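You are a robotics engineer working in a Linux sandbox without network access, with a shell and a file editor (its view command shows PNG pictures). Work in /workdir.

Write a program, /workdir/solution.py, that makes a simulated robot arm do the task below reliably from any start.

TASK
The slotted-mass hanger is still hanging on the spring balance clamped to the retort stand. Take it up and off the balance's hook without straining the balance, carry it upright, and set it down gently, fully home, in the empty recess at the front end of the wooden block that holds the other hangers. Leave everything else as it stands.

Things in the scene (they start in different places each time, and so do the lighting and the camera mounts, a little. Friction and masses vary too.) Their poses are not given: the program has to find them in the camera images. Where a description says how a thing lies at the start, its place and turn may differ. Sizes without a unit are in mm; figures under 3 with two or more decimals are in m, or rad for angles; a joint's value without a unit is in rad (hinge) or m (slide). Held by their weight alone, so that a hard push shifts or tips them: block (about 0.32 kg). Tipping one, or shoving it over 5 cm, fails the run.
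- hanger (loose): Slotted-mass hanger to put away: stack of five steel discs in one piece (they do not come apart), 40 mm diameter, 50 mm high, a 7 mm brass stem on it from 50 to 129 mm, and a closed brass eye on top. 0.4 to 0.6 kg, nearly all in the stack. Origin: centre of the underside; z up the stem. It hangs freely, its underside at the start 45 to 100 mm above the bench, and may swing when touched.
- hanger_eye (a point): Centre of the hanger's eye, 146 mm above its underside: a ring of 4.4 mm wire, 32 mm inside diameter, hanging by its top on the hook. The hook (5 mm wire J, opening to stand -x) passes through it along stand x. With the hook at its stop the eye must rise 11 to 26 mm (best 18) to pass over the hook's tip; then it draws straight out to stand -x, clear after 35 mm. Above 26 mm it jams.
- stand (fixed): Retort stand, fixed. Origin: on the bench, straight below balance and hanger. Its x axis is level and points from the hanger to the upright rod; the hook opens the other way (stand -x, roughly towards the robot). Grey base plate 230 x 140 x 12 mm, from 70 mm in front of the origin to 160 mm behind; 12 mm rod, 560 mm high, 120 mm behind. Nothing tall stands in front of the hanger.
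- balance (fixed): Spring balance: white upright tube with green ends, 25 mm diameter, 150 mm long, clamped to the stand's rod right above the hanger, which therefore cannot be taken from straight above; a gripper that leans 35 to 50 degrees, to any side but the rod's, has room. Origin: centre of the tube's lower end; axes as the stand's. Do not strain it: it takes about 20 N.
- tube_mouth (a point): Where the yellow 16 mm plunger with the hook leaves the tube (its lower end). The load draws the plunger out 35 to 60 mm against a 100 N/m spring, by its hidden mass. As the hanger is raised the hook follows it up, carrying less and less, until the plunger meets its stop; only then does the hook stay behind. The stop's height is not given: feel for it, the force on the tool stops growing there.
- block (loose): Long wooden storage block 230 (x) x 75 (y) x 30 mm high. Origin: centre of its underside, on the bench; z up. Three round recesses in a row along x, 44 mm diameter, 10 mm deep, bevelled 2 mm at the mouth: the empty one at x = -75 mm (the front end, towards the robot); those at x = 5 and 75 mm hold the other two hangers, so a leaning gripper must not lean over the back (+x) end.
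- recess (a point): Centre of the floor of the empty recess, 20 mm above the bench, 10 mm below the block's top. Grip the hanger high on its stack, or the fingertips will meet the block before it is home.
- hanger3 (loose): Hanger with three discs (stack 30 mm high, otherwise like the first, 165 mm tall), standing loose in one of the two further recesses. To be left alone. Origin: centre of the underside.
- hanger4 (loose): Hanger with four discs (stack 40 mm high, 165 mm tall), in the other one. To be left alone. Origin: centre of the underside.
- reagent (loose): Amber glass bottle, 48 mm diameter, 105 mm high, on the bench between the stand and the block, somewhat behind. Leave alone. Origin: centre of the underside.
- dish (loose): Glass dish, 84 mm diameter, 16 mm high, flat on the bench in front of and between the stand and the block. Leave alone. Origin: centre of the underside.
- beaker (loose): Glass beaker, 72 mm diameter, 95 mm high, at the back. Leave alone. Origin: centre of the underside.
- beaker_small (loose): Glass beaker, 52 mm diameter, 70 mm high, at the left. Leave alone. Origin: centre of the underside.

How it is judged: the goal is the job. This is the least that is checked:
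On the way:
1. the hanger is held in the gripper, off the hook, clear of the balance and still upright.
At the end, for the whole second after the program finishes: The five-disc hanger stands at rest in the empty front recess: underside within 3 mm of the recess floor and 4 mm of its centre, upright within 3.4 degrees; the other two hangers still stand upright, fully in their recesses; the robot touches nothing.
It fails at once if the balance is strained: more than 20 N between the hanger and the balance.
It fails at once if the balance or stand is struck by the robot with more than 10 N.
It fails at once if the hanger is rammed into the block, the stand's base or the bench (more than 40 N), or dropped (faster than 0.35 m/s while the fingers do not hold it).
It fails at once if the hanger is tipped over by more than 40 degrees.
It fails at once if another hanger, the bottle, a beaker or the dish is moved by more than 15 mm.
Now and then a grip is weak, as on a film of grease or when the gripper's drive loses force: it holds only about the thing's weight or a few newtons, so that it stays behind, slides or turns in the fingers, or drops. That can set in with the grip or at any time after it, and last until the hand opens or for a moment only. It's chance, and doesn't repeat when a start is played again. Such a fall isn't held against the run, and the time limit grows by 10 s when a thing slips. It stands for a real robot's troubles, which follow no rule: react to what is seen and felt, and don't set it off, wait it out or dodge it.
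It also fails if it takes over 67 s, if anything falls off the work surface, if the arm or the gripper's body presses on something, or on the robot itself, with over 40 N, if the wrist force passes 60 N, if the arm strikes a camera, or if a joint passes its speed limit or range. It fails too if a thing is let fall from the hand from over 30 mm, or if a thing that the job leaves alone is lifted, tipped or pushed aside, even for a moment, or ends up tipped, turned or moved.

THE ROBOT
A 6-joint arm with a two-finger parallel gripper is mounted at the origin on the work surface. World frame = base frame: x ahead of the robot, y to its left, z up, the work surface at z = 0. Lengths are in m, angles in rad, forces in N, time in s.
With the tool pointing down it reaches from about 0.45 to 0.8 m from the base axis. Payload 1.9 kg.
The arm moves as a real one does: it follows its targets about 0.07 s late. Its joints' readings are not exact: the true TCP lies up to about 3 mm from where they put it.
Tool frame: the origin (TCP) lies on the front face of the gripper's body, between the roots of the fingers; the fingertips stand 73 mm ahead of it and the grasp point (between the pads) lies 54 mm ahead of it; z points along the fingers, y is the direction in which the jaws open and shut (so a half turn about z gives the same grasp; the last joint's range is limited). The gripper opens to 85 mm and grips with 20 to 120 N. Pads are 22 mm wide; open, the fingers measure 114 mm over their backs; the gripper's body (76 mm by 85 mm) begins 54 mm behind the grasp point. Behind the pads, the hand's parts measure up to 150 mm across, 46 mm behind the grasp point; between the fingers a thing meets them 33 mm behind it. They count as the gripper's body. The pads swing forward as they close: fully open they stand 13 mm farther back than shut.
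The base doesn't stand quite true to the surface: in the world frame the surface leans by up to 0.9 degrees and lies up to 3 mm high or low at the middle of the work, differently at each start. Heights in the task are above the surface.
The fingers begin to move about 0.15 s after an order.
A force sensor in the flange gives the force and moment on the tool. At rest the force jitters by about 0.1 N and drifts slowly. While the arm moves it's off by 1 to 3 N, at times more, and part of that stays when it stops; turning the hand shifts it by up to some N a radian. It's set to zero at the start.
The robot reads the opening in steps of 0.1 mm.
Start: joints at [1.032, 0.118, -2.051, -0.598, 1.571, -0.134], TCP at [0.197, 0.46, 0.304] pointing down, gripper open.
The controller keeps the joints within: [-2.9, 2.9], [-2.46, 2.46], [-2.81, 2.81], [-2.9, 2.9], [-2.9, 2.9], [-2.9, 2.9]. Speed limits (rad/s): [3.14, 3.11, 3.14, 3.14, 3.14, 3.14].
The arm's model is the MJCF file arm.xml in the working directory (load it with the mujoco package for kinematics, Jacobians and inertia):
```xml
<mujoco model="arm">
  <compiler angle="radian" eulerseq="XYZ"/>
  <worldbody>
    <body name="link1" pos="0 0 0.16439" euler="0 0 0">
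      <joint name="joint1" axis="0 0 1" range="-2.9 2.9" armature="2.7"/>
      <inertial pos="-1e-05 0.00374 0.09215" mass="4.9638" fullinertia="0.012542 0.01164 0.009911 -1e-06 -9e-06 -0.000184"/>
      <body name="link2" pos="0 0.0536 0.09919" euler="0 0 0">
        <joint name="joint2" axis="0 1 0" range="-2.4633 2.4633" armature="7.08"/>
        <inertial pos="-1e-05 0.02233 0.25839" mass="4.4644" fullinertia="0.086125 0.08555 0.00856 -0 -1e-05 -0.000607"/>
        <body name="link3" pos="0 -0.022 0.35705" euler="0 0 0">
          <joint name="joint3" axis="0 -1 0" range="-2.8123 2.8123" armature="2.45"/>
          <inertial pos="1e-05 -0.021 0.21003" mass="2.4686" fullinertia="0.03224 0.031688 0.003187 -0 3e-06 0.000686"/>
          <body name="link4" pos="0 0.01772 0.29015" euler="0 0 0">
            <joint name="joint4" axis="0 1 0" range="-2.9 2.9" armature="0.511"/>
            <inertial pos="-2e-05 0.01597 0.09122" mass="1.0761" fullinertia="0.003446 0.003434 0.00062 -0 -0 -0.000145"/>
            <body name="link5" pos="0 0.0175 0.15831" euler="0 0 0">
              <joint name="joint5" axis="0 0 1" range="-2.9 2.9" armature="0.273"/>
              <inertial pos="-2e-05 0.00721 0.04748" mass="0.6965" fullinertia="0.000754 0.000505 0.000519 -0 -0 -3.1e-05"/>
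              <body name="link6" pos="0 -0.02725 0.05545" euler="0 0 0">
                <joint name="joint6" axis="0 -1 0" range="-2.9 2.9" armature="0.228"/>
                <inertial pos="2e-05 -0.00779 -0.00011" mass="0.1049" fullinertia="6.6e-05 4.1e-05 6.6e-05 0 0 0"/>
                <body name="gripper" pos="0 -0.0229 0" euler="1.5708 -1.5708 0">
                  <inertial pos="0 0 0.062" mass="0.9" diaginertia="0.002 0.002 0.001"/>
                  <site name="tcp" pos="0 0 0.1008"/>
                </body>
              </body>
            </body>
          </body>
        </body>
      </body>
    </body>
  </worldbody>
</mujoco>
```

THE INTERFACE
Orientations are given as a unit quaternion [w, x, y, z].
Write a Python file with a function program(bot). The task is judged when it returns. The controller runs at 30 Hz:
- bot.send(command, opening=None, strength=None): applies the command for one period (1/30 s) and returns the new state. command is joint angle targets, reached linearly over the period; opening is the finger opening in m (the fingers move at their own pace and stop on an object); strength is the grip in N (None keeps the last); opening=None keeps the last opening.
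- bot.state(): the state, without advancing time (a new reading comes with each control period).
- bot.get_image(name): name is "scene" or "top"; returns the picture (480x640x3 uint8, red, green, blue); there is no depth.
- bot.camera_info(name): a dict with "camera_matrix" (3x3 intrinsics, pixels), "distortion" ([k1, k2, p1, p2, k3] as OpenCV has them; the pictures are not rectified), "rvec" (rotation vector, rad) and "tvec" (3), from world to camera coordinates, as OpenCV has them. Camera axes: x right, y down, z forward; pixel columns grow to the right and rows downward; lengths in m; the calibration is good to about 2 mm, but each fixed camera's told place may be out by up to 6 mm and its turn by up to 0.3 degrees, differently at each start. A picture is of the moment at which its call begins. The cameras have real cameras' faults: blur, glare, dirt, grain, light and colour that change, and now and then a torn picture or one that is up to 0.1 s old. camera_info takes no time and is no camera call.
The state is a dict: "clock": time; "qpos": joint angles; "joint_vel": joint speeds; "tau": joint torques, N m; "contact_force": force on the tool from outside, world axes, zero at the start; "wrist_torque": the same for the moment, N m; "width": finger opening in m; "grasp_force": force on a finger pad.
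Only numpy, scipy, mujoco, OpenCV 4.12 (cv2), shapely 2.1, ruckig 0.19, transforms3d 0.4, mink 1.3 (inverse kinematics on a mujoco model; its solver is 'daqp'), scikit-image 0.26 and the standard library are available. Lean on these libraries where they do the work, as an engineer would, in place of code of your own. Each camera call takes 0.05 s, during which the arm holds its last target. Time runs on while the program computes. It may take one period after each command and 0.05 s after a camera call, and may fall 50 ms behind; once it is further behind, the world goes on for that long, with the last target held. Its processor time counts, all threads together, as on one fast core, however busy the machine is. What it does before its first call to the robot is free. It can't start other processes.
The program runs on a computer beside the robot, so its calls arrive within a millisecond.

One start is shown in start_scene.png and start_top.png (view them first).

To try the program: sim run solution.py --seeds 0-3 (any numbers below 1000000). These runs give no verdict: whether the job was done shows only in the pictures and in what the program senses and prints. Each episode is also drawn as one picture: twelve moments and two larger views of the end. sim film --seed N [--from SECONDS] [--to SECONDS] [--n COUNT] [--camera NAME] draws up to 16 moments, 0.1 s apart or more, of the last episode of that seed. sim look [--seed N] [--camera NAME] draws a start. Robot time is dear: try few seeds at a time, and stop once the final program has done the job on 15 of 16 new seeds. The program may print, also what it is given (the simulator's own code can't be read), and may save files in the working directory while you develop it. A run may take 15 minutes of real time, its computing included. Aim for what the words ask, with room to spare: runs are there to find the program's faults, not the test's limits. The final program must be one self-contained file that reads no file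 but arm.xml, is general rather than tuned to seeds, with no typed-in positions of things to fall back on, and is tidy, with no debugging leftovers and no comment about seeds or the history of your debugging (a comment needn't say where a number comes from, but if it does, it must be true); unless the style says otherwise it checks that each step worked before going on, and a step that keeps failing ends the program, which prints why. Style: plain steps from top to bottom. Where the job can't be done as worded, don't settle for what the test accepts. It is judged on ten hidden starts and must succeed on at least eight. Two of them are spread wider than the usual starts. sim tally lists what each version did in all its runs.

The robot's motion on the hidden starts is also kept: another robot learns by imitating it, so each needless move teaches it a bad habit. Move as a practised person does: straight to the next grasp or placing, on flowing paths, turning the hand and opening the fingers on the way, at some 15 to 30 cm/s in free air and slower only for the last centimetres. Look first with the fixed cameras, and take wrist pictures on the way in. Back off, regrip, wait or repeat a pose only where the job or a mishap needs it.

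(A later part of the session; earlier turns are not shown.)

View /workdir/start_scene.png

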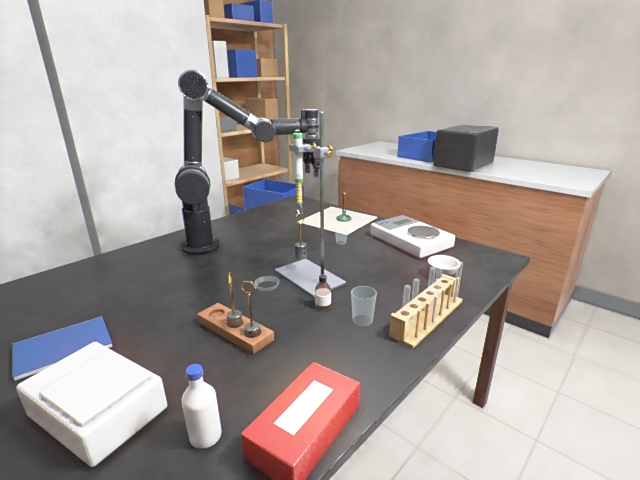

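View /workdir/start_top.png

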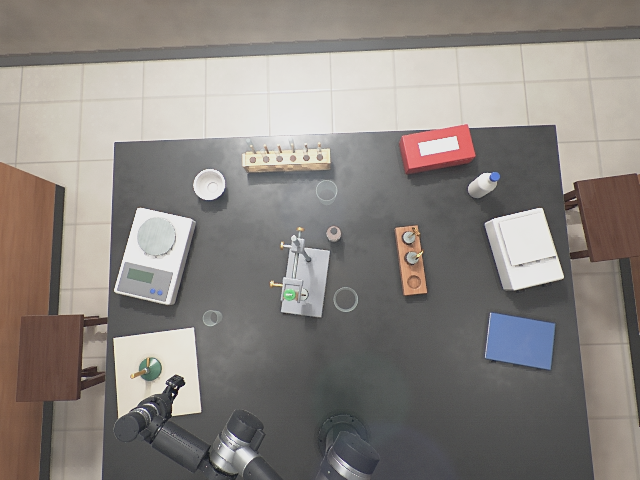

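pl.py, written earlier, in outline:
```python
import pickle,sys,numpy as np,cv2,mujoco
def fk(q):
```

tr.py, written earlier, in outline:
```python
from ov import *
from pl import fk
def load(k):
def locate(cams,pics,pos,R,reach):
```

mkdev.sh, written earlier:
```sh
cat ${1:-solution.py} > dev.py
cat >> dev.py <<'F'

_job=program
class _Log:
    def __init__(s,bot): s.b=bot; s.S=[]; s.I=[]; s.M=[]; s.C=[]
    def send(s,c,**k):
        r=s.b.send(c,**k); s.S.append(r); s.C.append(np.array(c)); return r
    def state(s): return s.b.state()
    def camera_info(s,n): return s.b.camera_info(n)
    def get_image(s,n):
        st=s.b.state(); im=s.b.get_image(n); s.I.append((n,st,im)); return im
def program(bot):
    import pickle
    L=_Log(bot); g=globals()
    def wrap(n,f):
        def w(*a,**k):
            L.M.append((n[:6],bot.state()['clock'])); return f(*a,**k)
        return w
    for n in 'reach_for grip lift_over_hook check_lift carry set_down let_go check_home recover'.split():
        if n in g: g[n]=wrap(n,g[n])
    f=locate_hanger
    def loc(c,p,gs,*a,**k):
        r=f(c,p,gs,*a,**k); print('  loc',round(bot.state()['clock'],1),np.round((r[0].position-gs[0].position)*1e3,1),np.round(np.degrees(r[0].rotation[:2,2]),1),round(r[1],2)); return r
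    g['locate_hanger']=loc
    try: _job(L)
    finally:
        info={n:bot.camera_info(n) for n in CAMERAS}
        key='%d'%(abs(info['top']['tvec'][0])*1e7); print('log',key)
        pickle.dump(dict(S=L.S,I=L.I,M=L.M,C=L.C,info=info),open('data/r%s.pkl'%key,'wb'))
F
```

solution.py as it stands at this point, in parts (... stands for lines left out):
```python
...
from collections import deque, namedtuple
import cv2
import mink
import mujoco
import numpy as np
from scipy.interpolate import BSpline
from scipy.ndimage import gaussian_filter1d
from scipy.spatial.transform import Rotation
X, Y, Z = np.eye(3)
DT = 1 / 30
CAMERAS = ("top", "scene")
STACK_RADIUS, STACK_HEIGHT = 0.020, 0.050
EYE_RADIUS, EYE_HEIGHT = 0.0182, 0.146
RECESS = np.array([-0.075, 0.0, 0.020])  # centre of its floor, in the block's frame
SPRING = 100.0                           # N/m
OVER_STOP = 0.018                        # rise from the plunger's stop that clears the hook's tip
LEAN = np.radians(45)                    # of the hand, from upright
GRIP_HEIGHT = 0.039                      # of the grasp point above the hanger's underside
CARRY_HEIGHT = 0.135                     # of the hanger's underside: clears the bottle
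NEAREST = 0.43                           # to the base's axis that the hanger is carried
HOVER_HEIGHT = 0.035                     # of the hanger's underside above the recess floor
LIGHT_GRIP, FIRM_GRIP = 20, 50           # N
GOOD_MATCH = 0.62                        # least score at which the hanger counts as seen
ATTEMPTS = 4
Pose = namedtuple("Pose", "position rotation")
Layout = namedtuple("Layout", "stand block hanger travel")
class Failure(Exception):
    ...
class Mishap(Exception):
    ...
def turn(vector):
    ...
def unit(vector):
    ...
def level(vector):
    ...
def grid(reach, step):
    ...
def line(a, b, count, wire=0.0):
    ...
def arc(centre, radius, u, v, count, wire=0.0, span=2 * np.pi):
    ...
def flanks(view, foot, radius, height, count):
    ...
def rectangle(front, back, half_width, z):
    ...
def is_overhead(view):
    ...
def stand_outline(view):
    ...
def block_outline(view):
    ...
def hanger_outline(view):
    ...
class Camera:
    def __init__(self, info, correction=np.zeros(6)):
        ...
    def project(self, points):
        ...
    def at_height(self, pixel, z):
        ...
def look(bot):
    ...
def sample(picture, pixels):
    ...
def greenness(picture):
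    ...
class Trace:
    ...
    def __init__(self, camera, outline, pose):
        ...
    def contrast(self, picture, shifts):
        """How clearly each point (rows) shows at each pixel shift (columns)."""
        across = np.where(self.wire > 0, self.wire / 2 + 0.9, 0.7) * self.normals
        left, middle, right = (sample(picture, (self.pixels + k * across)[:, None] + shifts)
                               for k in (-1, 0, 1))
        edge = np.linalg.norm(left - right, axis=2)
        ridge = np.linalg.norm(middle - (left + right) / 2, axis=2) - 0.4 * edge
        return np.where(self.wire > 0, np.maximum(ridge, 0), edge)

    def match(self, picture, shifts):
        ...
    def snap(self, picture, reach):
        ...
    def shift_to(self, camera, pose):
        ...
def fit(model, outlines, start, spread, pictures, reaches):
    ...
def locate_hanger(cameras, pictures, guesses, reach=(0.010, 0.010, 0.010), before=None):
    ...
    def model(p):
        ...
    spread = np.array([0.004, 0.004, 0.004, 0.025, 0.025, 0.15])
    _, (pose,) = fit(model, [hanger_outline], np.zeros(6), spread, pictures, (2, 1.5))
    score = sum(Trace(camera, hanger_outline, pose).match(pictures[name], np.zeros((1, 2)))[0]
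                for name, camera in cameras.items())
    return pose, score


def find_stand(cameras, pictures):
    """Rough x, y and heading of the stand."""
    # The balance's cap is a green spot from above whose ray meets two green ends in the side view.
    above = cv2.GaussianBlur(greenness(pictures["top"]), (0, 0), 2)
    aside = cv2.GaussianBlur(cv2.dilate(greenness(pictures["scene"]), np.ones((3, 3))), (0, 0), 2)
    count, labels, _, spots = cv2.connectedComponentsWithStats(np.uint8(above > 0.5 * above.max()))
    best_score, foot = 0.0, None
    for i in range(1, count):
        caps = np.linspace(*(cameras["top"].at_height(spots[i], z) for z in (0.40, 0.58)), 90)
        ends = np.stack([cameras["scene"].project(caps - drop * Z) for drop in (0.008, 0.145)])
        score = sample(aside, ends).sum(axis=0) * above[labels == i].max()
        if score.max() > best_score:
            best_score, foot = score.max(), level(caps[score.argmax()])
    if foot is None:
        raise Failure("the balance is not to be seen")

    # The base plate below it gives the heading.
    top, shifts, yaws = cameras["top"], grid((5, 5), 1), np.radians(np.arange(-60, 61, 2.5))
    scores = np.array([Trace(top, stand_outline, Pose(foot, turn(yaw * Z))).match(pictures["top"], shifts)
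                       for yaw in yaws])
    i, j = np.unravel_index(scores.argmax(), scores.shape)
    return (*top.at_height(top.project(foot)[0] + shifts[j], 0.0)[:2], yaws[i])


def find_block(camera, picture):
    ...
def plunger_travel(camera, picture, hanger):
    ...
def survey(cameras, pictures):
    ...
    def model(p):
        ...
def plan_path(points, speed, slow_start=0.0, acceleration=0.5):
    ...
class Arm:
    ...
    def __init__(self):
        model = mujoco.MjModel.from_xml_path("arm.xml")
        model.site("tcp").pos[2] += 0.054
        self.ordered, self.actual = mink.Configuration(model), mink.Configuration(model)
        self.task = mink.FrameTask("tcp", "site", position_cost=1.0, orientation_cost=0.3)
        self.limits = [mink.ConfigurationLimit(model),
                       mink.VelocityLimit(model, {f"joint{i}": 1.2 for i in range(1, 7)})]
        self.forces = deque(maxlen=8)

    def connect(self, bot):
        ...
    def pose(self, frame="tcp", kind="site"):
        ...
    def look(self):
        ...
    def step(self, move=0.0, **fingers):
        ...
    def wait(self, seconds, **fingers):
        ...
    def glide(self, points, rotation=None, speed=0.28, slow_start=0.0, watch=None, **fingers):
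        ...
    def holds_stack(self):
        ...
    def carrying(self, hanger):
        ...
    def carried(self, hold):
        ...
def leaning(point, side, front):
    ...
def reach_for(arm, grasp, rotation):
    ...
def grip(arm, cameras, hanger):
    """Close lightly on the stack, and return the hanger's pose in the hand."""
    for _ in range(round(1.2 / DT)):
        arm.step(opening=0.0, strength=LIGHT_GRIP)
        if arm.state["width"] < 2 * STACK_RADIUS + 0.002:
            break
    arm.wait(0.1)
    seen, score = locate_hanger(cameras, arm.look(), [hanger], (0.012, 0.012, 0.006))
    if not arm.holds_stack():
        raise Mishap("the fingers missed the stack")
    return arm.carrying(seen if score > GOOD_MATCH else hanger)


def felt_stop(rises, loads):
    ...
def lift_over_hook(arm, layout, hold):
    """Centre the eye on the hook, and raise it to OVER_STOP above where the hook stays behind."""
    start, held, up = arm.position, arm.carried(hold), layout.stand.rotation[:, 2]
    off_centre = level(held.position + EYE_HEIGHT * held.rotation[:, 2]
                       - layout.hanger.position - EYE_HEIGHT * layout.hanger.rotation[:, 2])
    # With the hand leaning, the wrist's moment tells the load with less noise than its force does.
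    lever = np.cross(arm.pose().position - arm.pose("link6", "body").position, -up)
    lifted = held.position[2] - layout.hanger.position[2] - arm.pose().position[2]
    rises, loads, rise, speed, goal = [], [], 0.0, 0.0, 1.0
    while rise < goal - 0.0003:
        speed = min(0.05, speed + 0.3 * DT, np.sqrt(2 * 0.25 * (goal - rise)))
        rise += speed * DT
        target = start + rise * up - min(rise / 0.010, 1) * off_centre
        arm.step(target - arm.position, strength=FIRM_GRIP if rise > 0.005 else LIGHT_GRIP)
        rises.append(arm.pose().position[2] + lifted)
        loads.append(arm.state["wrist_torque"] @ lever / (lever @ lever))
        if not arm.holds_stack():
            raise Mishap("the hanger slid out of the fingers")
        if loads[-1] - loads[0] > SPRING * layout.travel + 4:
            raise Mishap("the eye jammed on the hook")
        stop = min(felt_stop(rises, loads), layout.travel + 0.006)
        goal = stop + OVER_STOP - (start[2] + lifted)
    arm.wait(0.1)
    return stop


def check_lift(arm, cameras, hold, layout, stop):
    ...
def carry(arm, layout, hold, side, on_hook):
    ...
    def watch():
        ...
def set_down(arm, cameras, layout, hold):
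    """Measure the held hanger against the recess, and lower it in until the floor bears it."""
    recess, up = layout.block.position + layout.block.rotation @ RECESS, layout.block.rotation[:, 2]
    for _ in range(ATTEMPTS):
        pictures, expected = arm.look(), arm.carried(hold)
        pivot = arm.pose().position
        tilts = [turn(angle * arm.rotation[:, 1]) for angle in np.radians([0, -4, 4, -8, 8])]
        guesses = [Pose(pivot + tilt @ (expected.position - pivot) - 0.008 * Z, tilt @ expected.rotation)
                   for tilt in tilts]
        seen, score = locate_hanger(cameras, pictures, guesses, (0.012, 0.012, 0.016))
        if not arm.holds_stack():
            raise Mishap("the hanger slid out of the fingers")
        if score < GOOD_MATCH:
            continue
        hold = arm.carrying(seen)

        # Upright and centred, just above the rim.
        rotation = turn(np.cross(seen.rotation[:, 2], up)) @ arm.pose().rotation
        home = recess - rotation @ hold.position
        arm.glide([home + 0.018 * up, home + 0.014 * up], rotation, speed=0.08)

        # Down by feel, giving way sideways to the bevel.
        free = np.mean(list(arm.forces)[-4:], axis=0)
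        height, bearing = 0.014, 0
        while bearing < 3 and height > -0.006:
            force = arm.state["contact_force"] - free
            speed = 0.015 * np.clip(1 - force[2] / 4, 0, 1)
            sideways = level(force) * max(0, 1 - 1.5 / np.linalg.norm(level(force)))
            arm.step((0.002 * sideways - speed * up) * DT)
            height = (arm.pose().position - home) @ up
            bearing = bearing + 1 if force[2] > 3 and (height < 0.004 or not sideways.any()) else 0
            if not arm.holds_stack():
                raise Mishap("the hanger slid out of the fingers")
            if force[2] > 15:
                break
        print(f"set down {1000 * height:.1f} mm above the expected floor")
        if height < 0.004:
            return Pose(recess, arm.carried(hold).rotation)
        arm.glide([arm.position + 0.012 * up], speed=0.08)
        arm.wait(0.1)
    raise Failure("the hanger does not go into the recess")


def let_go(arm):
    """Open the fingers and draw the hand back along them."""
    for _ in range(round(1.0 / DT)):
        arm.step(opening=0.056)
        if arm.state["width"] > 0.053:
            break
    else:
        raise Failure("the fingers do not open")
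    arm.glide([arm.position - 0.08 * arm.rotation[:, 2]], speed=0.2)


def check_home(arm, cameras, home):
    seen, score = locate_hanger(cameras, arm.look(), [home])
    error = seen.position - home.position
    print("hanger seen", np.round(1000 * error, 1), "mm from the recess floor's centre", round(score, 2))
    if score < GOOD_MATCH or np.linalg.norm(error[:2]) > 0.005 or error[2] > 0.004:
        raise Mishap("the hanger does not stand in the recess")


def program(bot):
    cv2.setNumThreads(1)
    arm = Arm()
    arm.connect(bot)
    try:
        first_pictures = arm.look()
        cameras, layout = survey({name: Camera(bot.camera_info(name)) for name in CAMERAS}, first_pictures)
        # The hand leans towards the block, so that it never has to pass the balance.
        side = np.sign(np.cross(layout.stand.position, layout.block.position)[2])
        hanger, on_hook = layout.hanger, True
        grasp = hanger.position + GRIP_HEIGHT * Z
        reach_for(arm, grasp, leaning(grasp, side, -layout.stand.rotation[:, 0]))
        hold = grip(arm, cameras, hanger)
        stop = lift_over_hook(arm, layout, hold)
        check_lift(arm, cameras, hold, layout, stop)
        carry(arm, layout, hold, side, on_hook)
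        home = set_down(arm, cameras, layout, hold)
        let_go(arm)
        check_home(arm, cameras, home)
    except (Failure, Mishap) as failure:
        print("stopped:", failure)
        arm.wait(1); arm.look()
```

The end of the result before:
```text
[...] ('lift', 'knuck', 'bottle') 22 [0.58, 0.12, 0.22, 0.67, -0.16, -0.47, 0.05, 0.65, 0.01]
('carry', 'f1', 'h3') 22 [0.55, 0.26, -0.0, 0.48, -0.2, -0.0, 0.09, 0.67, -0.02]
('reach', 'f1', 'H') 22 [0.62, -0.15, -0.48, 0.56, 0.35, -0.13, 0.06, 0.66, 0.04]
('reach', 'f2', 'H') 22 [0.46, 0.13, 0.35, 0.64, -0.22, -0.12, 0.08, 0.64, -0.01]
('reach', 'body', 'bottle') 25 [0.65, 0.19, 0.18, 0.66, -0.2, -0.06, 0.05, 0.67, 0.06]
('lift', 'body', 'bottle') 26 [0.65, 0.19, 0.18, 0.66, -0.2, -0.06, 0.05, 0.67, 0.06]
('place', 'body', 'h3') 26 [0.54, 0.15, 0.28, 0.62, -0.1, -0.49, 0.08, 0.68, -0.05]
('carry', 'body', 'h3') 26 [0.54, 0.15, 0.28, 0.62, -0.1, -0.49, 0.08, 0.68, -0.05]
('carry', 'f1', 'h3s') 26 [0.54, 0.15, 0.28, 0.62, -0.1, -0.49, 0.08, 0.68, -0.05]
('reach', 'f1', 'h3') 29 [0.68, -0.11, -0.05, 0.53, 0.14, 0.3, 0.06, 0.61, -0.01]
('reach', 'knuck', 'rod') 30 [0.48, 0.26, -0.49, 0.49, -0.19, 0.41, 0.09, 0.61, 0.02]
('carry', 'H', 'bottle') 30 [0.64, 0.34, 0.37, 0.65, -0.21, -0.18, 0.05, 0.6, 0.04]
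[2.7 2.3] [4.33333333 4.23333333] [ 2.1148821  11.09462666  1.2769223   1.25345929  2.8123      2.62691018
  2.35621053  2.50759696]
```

```bash
cd /workdir; python - <<'E'
s=open('solution.py').read()
s=s.replace("mink.ConfigurationLimit(model),","mink.ConfigurationLimit(model, min_distance_from_limits=0.03),")
s=s.replace('''def find_stand(''','''def tilts_of(pose, degrees):
    """The pose, and the same tilted every way about the stack by up to so many degrees."""
    pivot = pose.position + GRIP_HEIGHT * pose.rotation[:, 2]
    tilts = [turn(np.radians([x, y, 0])) for x, y in grid((degrees, degrees), 5) if np.hypot(x, y) <= degrees + 1]
    return [Pose(pivot + tilt @ (pose.position - pivot), tilt @ pose.rotation) for tilt in tilts]


def find_stand(''')
a=s.index("        pictures, expected = arm.look(), arm.carried(hold)");b=s.index("        if not arm.holds_stack():",a)
s=s[:a]+'''        pictures, expected = arm.look(), arm.carried(hold)
        guesses = tilts_of(Pose(expected.position - 0.008 * Z, expected.rotation), 5)
        seen, score = locate_hanger(cameras, pictures, guesses, (0.012, 0.012, 0.016))
'''+s[b:]
a=s.index("def program(")
s=s[:a]+'''def take_stock(arm, cameras, layout, first_pictures, hold):
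    """After a mishap, free the hand and find the hanger; also tell whether it is on the hook."""
    arm.wait(0.3)
    if hold and arm.state["width"] > 0.002:
        # The fingers still have it, perhaps by the stem: put its weight on whatever is below.
        expected = arm.carried(hold)
        guesses = tilts_of(Pose(expected.position - 0.05 * Z, expected.rotation), 5)
        seen, score = locate_hanger(cameras, arm.look(), guesses, (0.008, 0.008, 0.056))
        to_rest = layout.hanger.position - seen.position
        if score > GOOD_MATCH and np.linalg.norm(level(to_rest)) < 0.02 and to_rest[2] < 0.02:
            arm.glide([arm.position + to_rest], speed=0.08)
        elif score > GOOD_MATCH:
            lower_until_borne(arm, seen.position[2] + 0.005)
    let_go(arm, opening=0.085)

    # On the hook it may bounce and swing for a while.
    last = None
    for _ in range(8):
        pictures = arm.look()
        seen, score = locate_hanger(cameras, pictures, tilts_of(layout.hanger, 5), (0.010, 0.010, 0.020))
        stack = seen.position + GRIP_HEIGHT * seen.rotation[:, 2]
        if score > GOOD_MATCH and last is not None and np.linalg.norm(stack - last) < 0.004:
            return layout.hanger, True
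        if score < GOOD_MATCH and last is None:
            break
        last = stack

    # Otherwise it has come down somewhere below the hand.
    below = level(arm.position + 0.08 * arm.rotation[:, 2]) + 0.016 * Z
    guesses = [Pose(below + (x, y, 0), turn(yaw * Z))
               for x, y in grid((0.08, 0.08), 0.04) for yaw in np.radians([0, 45, 90, 135])]
    seen, _ = locate_hanger(cameras, pictures, guesses, (0.020, 0.020, 0.018), first_pictures)
    guesses = [guess for yaw in np.radians([0, 45, 90, 135])
               for guess in tilts_of(Pose(seen.position, turn(yaw * Z)), 15)]
    seen, score = locate_hanger(cameras, pictures, guesses, (0.008, 0.008, 0.008), first_pictures)
    if score < GOOD_MATCH:
        raise Failure("the hanger is neither on the hook nor standing upright below the hand")
    return seen, False


def program(bot):
    cv2.setNumThreads(1)
    arm = Arm()
    arm.connect(bot)
    try:
        first_pictures = arm.look()
        cameras, layout = survey({name: Camera(bot.camera_info(name)) for name in CAMERAS}, first_pictures)
        # The hand leans towards the block, so that it never has to pass the balance.
        side = np.sign(np.cross(layout.stand.position, layout.block.position)[2])
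        hanger, on_hook = layout.hanger, True

        for _ in range(ATTEMPTS):
            hold = None
            try:
                grasp = hanger.position + GRIP_HEIGHT * hanger.rotation[:, 2]
                nearest = min(layout.stand, layout.block, key=lambda p: np.linalg.norm(p.position - grasp))
                reach_for(arm, grasp, leaning(grasp, side, -nearest.rotation[:, 0]))
                hold = grip(arm, cameras, hanger)
                if on_hook:
                    stop = lift_over_hook(arm, layout, hold)
                    check_lift(arm, cameras, hold, layout, stop)
                carry(arm, layout, hold, side, on_hook)
                home = set_down(arm, cameras, layout, hold)
                let_go(arm)
                check_home(arm, cameras, home)
                print("done: the hanger stands in the recess")
                return
            except Mishap as mishap:
                print(f"at {arm.state['clock']:.1f} s {mishap}")
                hanger, on_hook = take_stock(arm, cameras, layout, first_pictures, hold)
        raise Failure("too many mishaps")
    except Failure as failure:
        print("stopped:", failure)
'''
s=s.replace('''def let_go(arm):''','''def lower_until_borne(arm, farthest):
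    free, floor = np.mean(arm.forces, axis=0), arm.position[2] - farthest
    while arm.state["contact_force"][2] - free[2] < 3 and arm.position[2] > max(floor, 0.035):
        arm.step(-0.025 * DT * Z)


def let_go(arm, opening=0.056):''').replace("arm.step(opening=0.056)","arm.step(opening=opening)").replace('["width"] > 0.053','["width"] > opening - 0.003')
open('solution.py','w').write(s)
E
sed -i 's/check_home recover/check_home take_stock/; s/gs\[0\].position/gs[len(gs)\/\/2].position/' mkdev.sh; python clr.py | head -5; sh mkdev.sh; sim run dev.py --seeds 0-3
```

```text
('carry', 'knuck', 'h3') 6 [0.62, 0.13, 0.45, 0.53, -0.17, -0.5, 0.06, 0.74, -0.02]
('carry', 'body', 'tube') 8 [0.5, 0.29, -0.46, 0.64, -0.27, -0.06, 0.06, 0.61, -0.04]
('carry', 'H', 'tube') 10 [0.59, 0.2, -0.1, 0.63, -0.33, -0.12, 0.07, 0.63, -0.04]
('place', 'f1', 'h3s') 10 [0.68, -0.23, -0.28, 0.63, 0.17, 0.35, 0.08, 0.62, -0.02]
('place', 'knuck', 'h3') 16 [0.54, 0.15, 0.28, 0.62, -0.1, -0.49, 0.08, 0.68, -0.05]
seed 0: ran (14.38 s, 0.42 s of it while the program computed)
  peaks (forces smoothed over 0.04 s; joint_speed as a share of its limit): {'wrist_N': 8.35, 'joint_speed': 0.41}
  printed:
      loc 0.7 [ -1.5   0.8 -18.9] [ 1.2 -0.7] 1.1
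      loc 4.5 [4.6 1.  0.9] [-0.  -1.3] 0.93
      loc 6.3 [ 1.2 -0.1 11.6] [-1.1 -1.1] 0.95
    stop felt at 50 mm, seen at 54 mm
      loc 9.8 [ 0.1 -1.   9.6] [-0.9 -0.3] 1.09
    set down 2.6 mm above the expected floor
      loc 13.0 [ 1.1 -1.6  0.4] [ 0.2 -0.4] 1.1
    hanger seen [ 1.1 -1.6  0.4] mm from the recess floor's centre 1.1
    done: the hanger stands in the recess
    log 238444
seed 1: ran (15.32 s, 0.35 s of it while the program computed)
  peaks (forces smoothed over 0.04 s; joint_speed as a share of its limit): {'wrist_N': 6.09, 'joint_speed': 0.37}
  printed:
      loc 0.7 [-0.2 -0.1 -0.8] [ 1.3 -0.7] 1.19
      loc 5.2 [ 0.5  0.2 -0.8] [ 1.1 -1.1] 1.0
      loc 7.0 [ 0.3 -0.5 10.3] [-0.  -1.2] 0.98
    stop felt at 48 mm, seen at 52 mm
      loc 10.6 [ 1.9  3.  10.6] [ 1.6 -1.7] 1.22
    set down 1.3 mm above the expected floor
      loc 14.0 [ 0.6  0.2 -0.6] [ 0.8 -0.4] 1.35
    hanger seen [ 0.6  0.2 -0.6] mm from the recess floor's centre 1.35
    done: the hanger stands in the recess
    log 481151
seed 2: ran (18.95 s, 0.35 s of it while the program computed)
  peaks (forces smoothed over 0.04 s; joint_speed as a share of its limit): {'wrist_N': 6.94, 'joint_speed': 0.6}
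  printed:
      loc 0.7 [  0.3   0.6 -19.2] [-0.4 -0.8] 0.88
      loc 4.9 [ 4.1 -1.1 -1.7] [-1.1 -1. ] 0.78
      loc 6.8 [ 4.  -1.4 11.3] [-1.7 -0.8] 0.79
    stop felt at 52 mm, seen at 55 mm
      loc 10.2 [ 4.5 -6.   8.9] [-0.4  4.8] 1.01
    set down 9.1 mm above the expected floor
      loc 12.3 [-0.9  0.8  9.2] [-0.1 -0.8] 1.07
    set down 10.1 mm above the expected floor
      loc 14.1 [0.8 0.3 8. ] [-0.8 -0.8] 1.02
    set down 10.0 mm above the expected floor
      loc 15.9 [-0.4 -0.3  7.8] [-0.4 -0.5] 1.03
    set down 9.8 mm above the expected floor
    stopped: the hanger does not go into the recess
    log 70147
seed 3: ran (16.29 s, 0.36 s of it while the program computed)
  peaks (forces smoothed over 0.04 s; joint_speed as a share of its limit): {'wrist_N': 6.2, 'joint_speed': 0.45}
  printed:
      loc 0.7 [-0.2 -0.3 -4.6] [-1.1  0.2] 0.98
      loc 5.6 [0.5 0.3 0.2] [-0.8 -0. ] 1.05
      loc 7.5 [ 0.8 -1.7  9.4] [-1.   0.7] 0.92
    stop felt at 51 mm, seen at 54 mm
      loc 11.4 [-0.9 -1.3  5.2] [-0.3 -0.4] 1.2
    set down -1.5 mm above the expected floor
      loc 15.0 [-0.1  0.4 -1. ] [-0.6 -0.9] 1.25
    hanger seen [-0.1  0.4 -1. ] mm from the recess floor's centre 1.25
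    done: the hanger stands in the recess
    log 319839
seed 0 drawn, picture: /workdir/pics/film_14_0.png
seed 1 drawn, picture: /workdir/pics/film_14_1.png
seed 2 drawn, picture: /workdir/pics/film_14_2.png
seed 3 drawn, picture: /workdir/pics/film_14_3.png
4 run
```

```bash
cd /workdir; python pl.py 70147 238444; cat > tr.py <<'E'
import pickle,sys,cv2,numpy as np,time
import solution as S
from solution import *
from pl import fk
np.set_printoptions(precision=1,suppress=True,linewidth=200)
class B:
    def __init__(s,d): s.d={n:list(d[n]) for n in CAMERAS}
    def get_image(s,n): return s.d[n].pop(0)
def load(k):
    d=pickle.load(open(f'data/r{k}.pkl','rb'));G=[]
    for i in range(0,len(d['I']),6):
        g=dict(top=[],scene=[],st=d['I'][i+3][1])
        for n,st,im in d['I'][i:i+6]: g[n].append(im)
        g['pics']=look(B(g));G.append(g)
    return d,G
def overlay(img,cam,things,centre,w,h,k=6):
    c=cam.project(centre)[0].astype(int); x0,y0=c[0]-w//2,c[1]-h//2
    im=cv2.resize(np.ascontiguousarray(np.median(img,0).astype(np.uint8)[y0:y0+h,x0:x0+w,::-1]),None,fx=k,fy=k,interpolation=cv2.INTER_CUBIC)
    for t in things:
        for p in Trace(cam,*t).pixels:
            cv2.circle(im,tuple((((p-(x0,y0)+.5)*k-.5)*16).astype(int).tolist()),20,(255,0,255),-1,cv2.LINE_AA,4)
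    return im
if __name__=='__main__':
  rows=[]
  for k in sys.argv[1:]:
    d,G=load(k)
    cams,L=survey({n:Camera(d['info'][n]) for n in CAMERAS},G[0]['pics'])
    R0=fk(G[1]['st']['qpos'])[1];rec=L.block.position+L.block.rotation@RECESS;a=[];b=[]
    for g in G[1:7]:
        p,R=fk(g['st']['qpos']);pos=p-.039*Z
        if g['st']['width']>.05: pos=rec
        h,sc=locate_hanger(cams,g['pics'],tilts_of(Pose(pos,R@R0.T@L.hanger.rotation),5),(.012,.012,.012))
        print(k,round(g['st']['clock'],1),(h[0]-pos)*1e3,np.degrees(h[1][:2,2]),round(sc,2),(h[0]-rec)*1e3)
        th=[(hanger_outline,h),(block_outline,L.block)]
        a.append(overlay(g['scene'],cams['scene'],th,pos+.06*Z,52,110,6));b.append(overlay(g['top'],cams['top'],th,pos+.1*Z,52,55,6))
    rows+=[np.hstack(a),np.hstack(b)]
  W=max(r.shape[1] for r in rows)
  cv2.imwrite('pics/t.png',np.vstack([np.pad(r,((0,0),(0,W-r.shape[1]),(0,0))) for r in rows]))
E
python tr.py 70147
```

View /workdir/pics/t.png

View /workdir/pics/p.png

```text
70147 4.7 [ 2.6  7.3 -6.1] [-5.3  0.5] 0.8 [ 20.6 400.4  31.9]
70147 6.7 [6.  1.9 2.3] [ 1.4 -4.5] 0.83 [ 20.5 396.4 112.9]
70147 10.0 [ 7.1 -8.6 -1.1] [-0.1  4.7] 1.02 [ 3.7 -5.3 35.8]
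70147 12.1 [2.  2.9 3.3] [ 4.3 -4.8] 1.01 [-5.7  7.1 26.7]
70147 14.0 [2.1 2.8 3.3] [ 4.1 -4.5] 0.97 [-4.7  6.9 25.9]
70147 15.8 [1.8 3.3 3.4] [ 4.  -4.6] 0.97 [-5.5  7.2 26. ]
```

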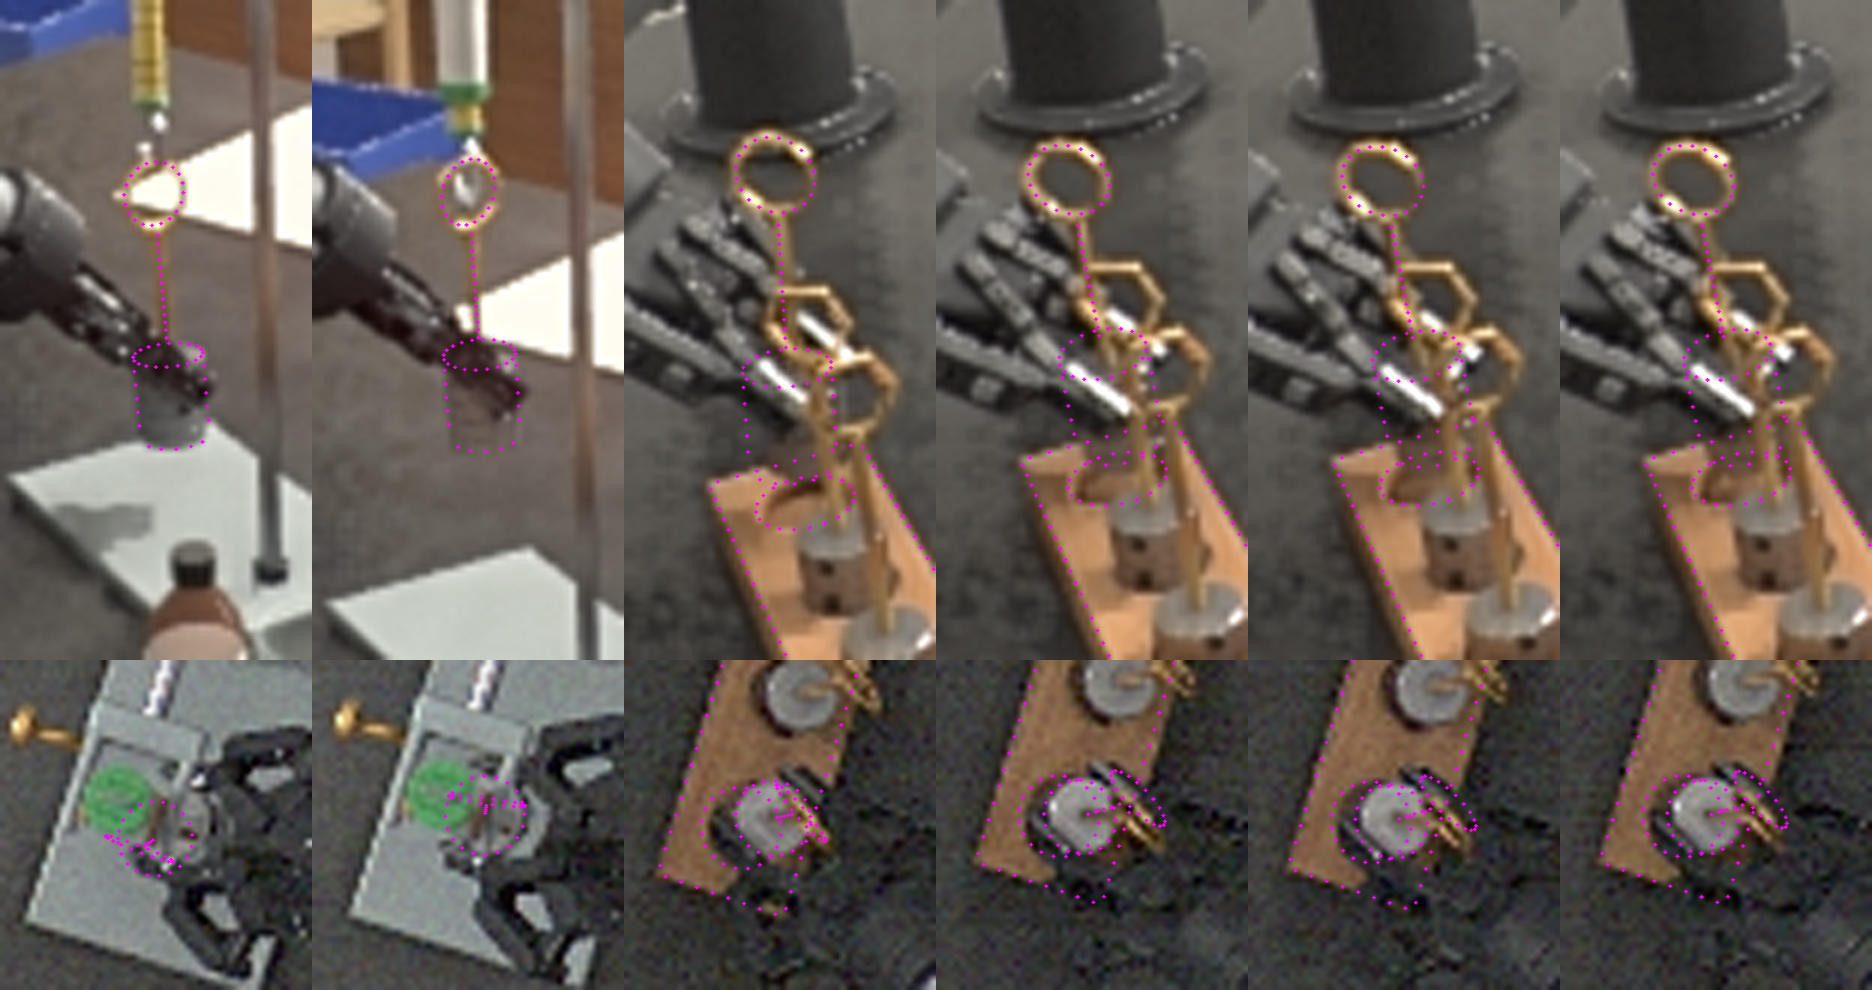

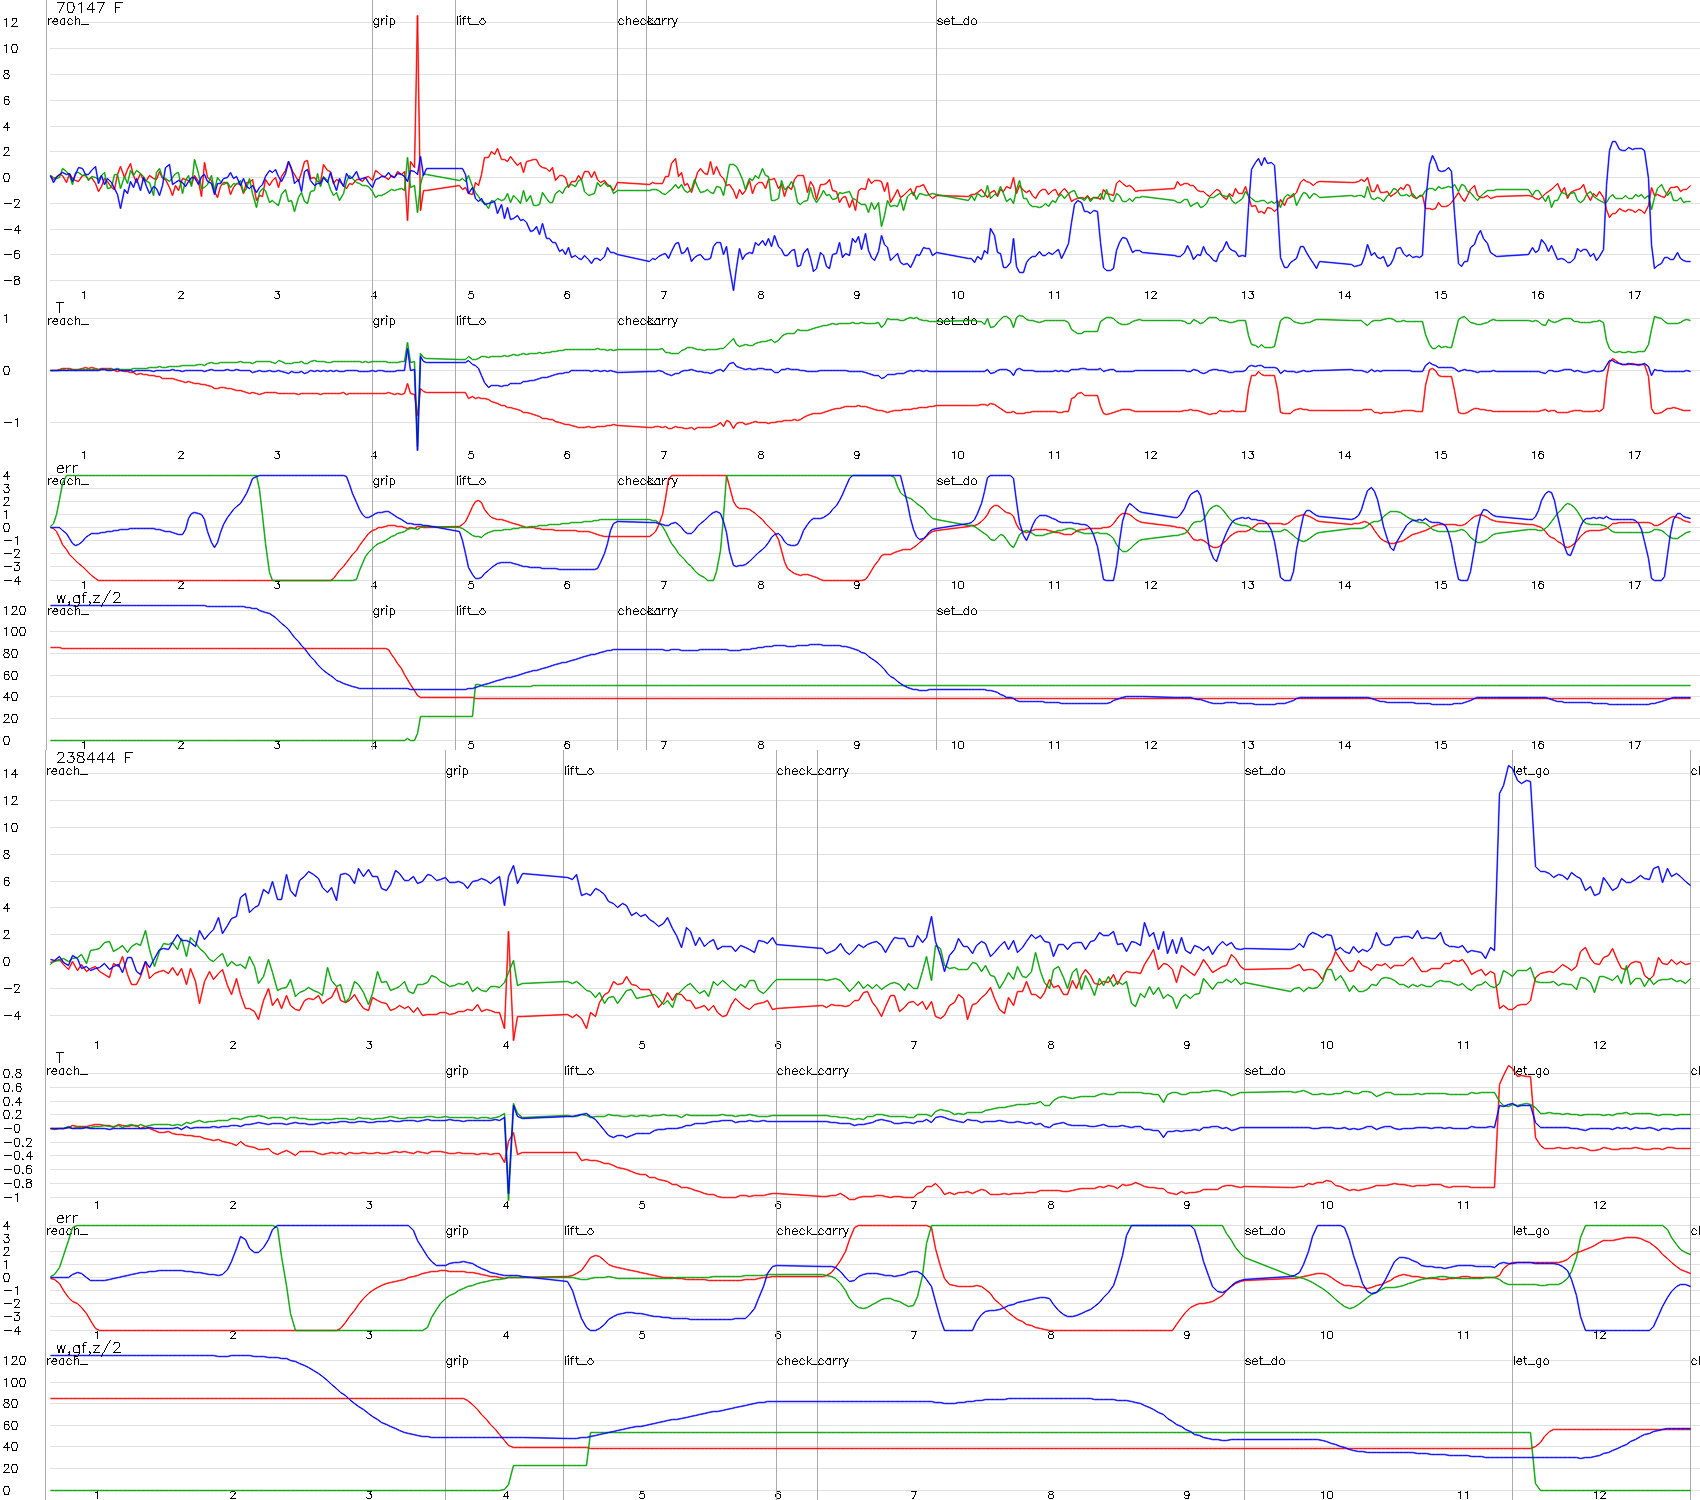

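```bash
cd /workdir; python - <<'E'
s=open('solution.py').read()
s=s.replace("""        return np.where(self.wire > 0, np.maximum(ridge, 0), edge)
""","""        yellow = np.clip((middle[..., 2] - (left[..., 2] + right[..., 2]) / 2 + 1) / 4, 0.2, 1)
        return np.where(self.wire > 0, np.maximum(ridge, 0) * yellow, edge)
""")
open('sol_a.py','w').write(s)
s=open('solution.py').read()
s=s.replace("""        return np.where(self.wire > 0, np.maximum(ridge, 0), edge)
""","""        yellow = np.clip((middle[..., 2] - 131) / 10, 0.1, 1)
        return np.where(self.wire > 0, np.maximum(ridge, 0) * yellow, edge)
""")
open('sol_b.py','w').write(s)
E
cat > ts.py <<'E'
from tr import *
import sol_a,sol_b
for k in sys.argv[1:]:
    d,G=load(k)
    cams,L=survey({n:Camera(d['info'][n]) for n in CAMERAS},G[0]['pics'])
    R0=fk(G[1]['st']['qpos'])[1]
    print(k,'median b',[np.median(G[0]['pics'][n][150:350,200:450,2]) for n in CAMERAS])
    for g in (G[1],G[3]):
      p,R=fk(g['st']['qpos']);pos=p-.039*Z
      for M in(S,sol_a,sol_b):
        o=[M.locate_hanger(cams,g['pics'],[t],(.012,.012,.012)) for t in tilts_of(Pose(pos,R@R0.T@L.hanger.rotation),5)]
        print(' ',M.__name__[-5:],*['%s %s %.2f|'%(((h[0]-pos)*1e3).round().astype(int),np.degrees(h[1][:2,2]).round().astype(int),sc) for h,sc in o])
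E
python ts.py 70147 238444 481151 319839
```

```text
70147 median b [np.float32(129.0), np.float32(133.0)]
  ution [ 3  7 -6] [-5  1] 0.80| [ 2 -9 -2] [-1  4] 0.79| [ 5  0 -2] [-1 -1] 0.80| [-1 10 -6] [ 0 -4] 0.82| [-10   0  -4] [4 0] 0.79|
  sol_a [ 2  8 -6] [-5  0] 0.76| [ 2 -9 -3] [-1  4] 0.76| [ 6  0 -2] [-2 -1] 0.79| [-1 11 -6] [ 0 -4] 0.79| [-10   0  -4] [4 0] 0.73|
  sol_b [12 -2  0] [-4  0] 0.77| [  4 -12  -1] [-1  3] 0.71| [ 6  0 -2] [-1 -1] 0.77| [-1 10 -5] [ 0 -4] 0.75| [-10   0  -4] [4 0] 0.71|
  ution [13 -2 -2] [-5 -1] 0.89| [ 7 -9 -1] [0 5] 1.02| [ 8 -5 -3] [-2  0] 0.91| [ 7  2 12] [ 0 -5] 0.88| [ 2 -4  4] [5 1] 0.92|
  sol_a [13 -2  0] [-5  0] 0.83| [ 8 -9 -1] [0 5] 1.01| [ 7  4 -2] [-1  0] 0.88| [10 15  1] [ 0 -5] 0.78| [ 2 -4  3] [5 1] 0.90|
  sol_b [13 -2  0] [-5 -1] 0.82| [ 8 -9 -1] [0 5] 1.01| [ 7  5 -2] [-1  0] 0.87| [ 5 11 -1] [ 1 -3] 0.83| [ 0 -1  1] [4 1] 0.91|
238444 median b [np.float32(128.0), np.float32(133.0)]
  ution [7 0 0] [-3  1] 0.92| [ 4 -2  0] [-1  2] 0.91| [4 1 1] [ 0 -1] 0.92| [3 4 1] [ 2 -4] 0.90| [1 3 0] [ 4 -2] 0.78|
  sol_a [6 1 1] [-2 -1] 0.92| [ 3 -6 13] [1 4] 0.79| [4 1 1] [ 0 -1] 0.95| [2 5 0] [ 0 -4] 0.88| [-1 -1 14] [ 5 -2] 0.70|
  sol_b [7 0 1] [-2  0] 0.83| [ 3 -6 14] [0 4] 0.75| [4 1 1] [ 0 -1] 0.83| [3 4 0] [ 0 -3] 0.76| [-1 -1 14] [ 5 -2] 0.67|
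  ution [ 6 -2  2] [-3  1] 1.17| [ 4 -4  2] [-1  1] 1.08| [ 3 -2  3] [-1  0] 1.11| [1 1 0] [ 2 -4] 0.96| [-1  0  0] [ 4 -2] 0.93|
  sol_a [ 7 -3  2] [-3  1] 1.14| [ 4 -4  2] [-1  1] 1.08| [ 4 -2  2] [-1  0] 1.12| [-2  6  4] [ 2 -4] 0.91| [ 0 -1  0] [ 3 -2] 0.84|
  sol_b [ 7 -3  2] [-3  1] 1.12| [ 4 -4  2] [-1  1] 1.03| [ 4 -2  2] [-1  0] 1.07| [1 1 0] [ 2 -4] 0.82| [ 0 -1  1] [ 3 -1] 0.82|
481151 median b [np.float32(125.0), np.float32(131.0)]
  ution [ 2  0 -1] [-2 -1] 0.83| [ 0 -2 -1] [1 3] 0.90| [ 0  1 -1] [ 1 -1] 1.00| [-1  4 -1] [ 1 -5] 0.90| [-3  1 -1] [ 4 -1] 0.90|
  sol_a [ 8 -1  2] [-2  0] 0.86| [ 1 -2 -1] [0 3] 0.86| [ 0  1 -1] [ 1 -1] 1.00| [-1  3  0] [ 2 -4] 0.89| [-3  2 -1] [ 4 -2] 0.85|
  sol_b [8 0 2] [-2  0] 0.84| [ 1 -2 -1] [0 3] 0.82| [ 0  1 -1] [ 1 -1] 0.95| [-1  3  0] [ 2 -4] 0.88| [-3  1 -1] [ 4 -1] 0.81|
  ution [4 2 0] [-1  1] 1.25| [3 1 0] [-1  1] 1.24| [1 3 1] [ 1 -1] 1.21| [0 6 2] [ 3 -4] 1.20| [-1  5  2] [ 3 -3] 1.20|
  sol_a [4 2 0] [-1  1] 1.19| [3 0 0] [-1  2] 1.19| [2 3 1] [ 1 -1] 1.19| [0 6 2] [ 3 -3] 1.18| [-3  2 15] [ 5 -2] 1.06|
  sol_b [4 2 0] [-1  1] 1.09| [3 0 0] [-1  2] 1.09| [1 4 1] [ 2 -2] 1.12| [0 6 2] [ 3 -4] 1.08| [-1  5  2] [ 4 -3] 1.07|
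319839 median b [np.float32(129.0), np.float32(132.0)]
  ution [ 7 -2 -1] [-4  2] 1.01| [ 1 -5  0] [-1  3] 0.93| [1 0 0] [-1  0] 1.05| [1 2 0] [ 0 -1] 1.02| [-2  2  0] [ 3 -2] 0.83|
  sol_a [ 7 -3  0] [-4  1] 0.91| [ 2 -7  0] [-1  3] 0.86| [2 0 1] [-1  0] 1.01| [1 2 0] [ 0 -2] 1.00| [-1  1  0] [ 2 -2] 0.82|
  sol_b [ 7 -2 -1] [-4  2] 0.97| [ 1 -7  0] [-1  4] 0.82| [1 0 0] [-1  0] 0.99| [1 2 0] [ 0 -1] 1.00| [-2  0  1] [1 0] 1.00|
  ution [ 9 -3 -2] [-4  1] 1.03| [  7 -12   3] [-1  2] 1.16| [ 0 -1 -2] [0 0] 1.21| [ 4  8 -2] [ 0 -5] 1.08| [-3  0 -2] [ 3 -2] 1.21|
  sol_a [ 9 -6  0] [-3  1] 1.10| [  8 -12   3] [-1  2] 1.15| [ 0 -1 -2] [0 0] 1.21| [ 2  6 -2] [ 0 -4] 1.09| [-3  0 -2] [ 3 -2] 1.19|
  sol_b [ 9 -5 -1] [-4  1] 1.08| [ 1 -4 -1] [-2  3] 1.14| [ 0 -1 -2] [0 0] 1.20| [ 2  6 -2] [ 0 -4] 1.08| [-3  0 -2] [ 3 -2] 1.17|
```

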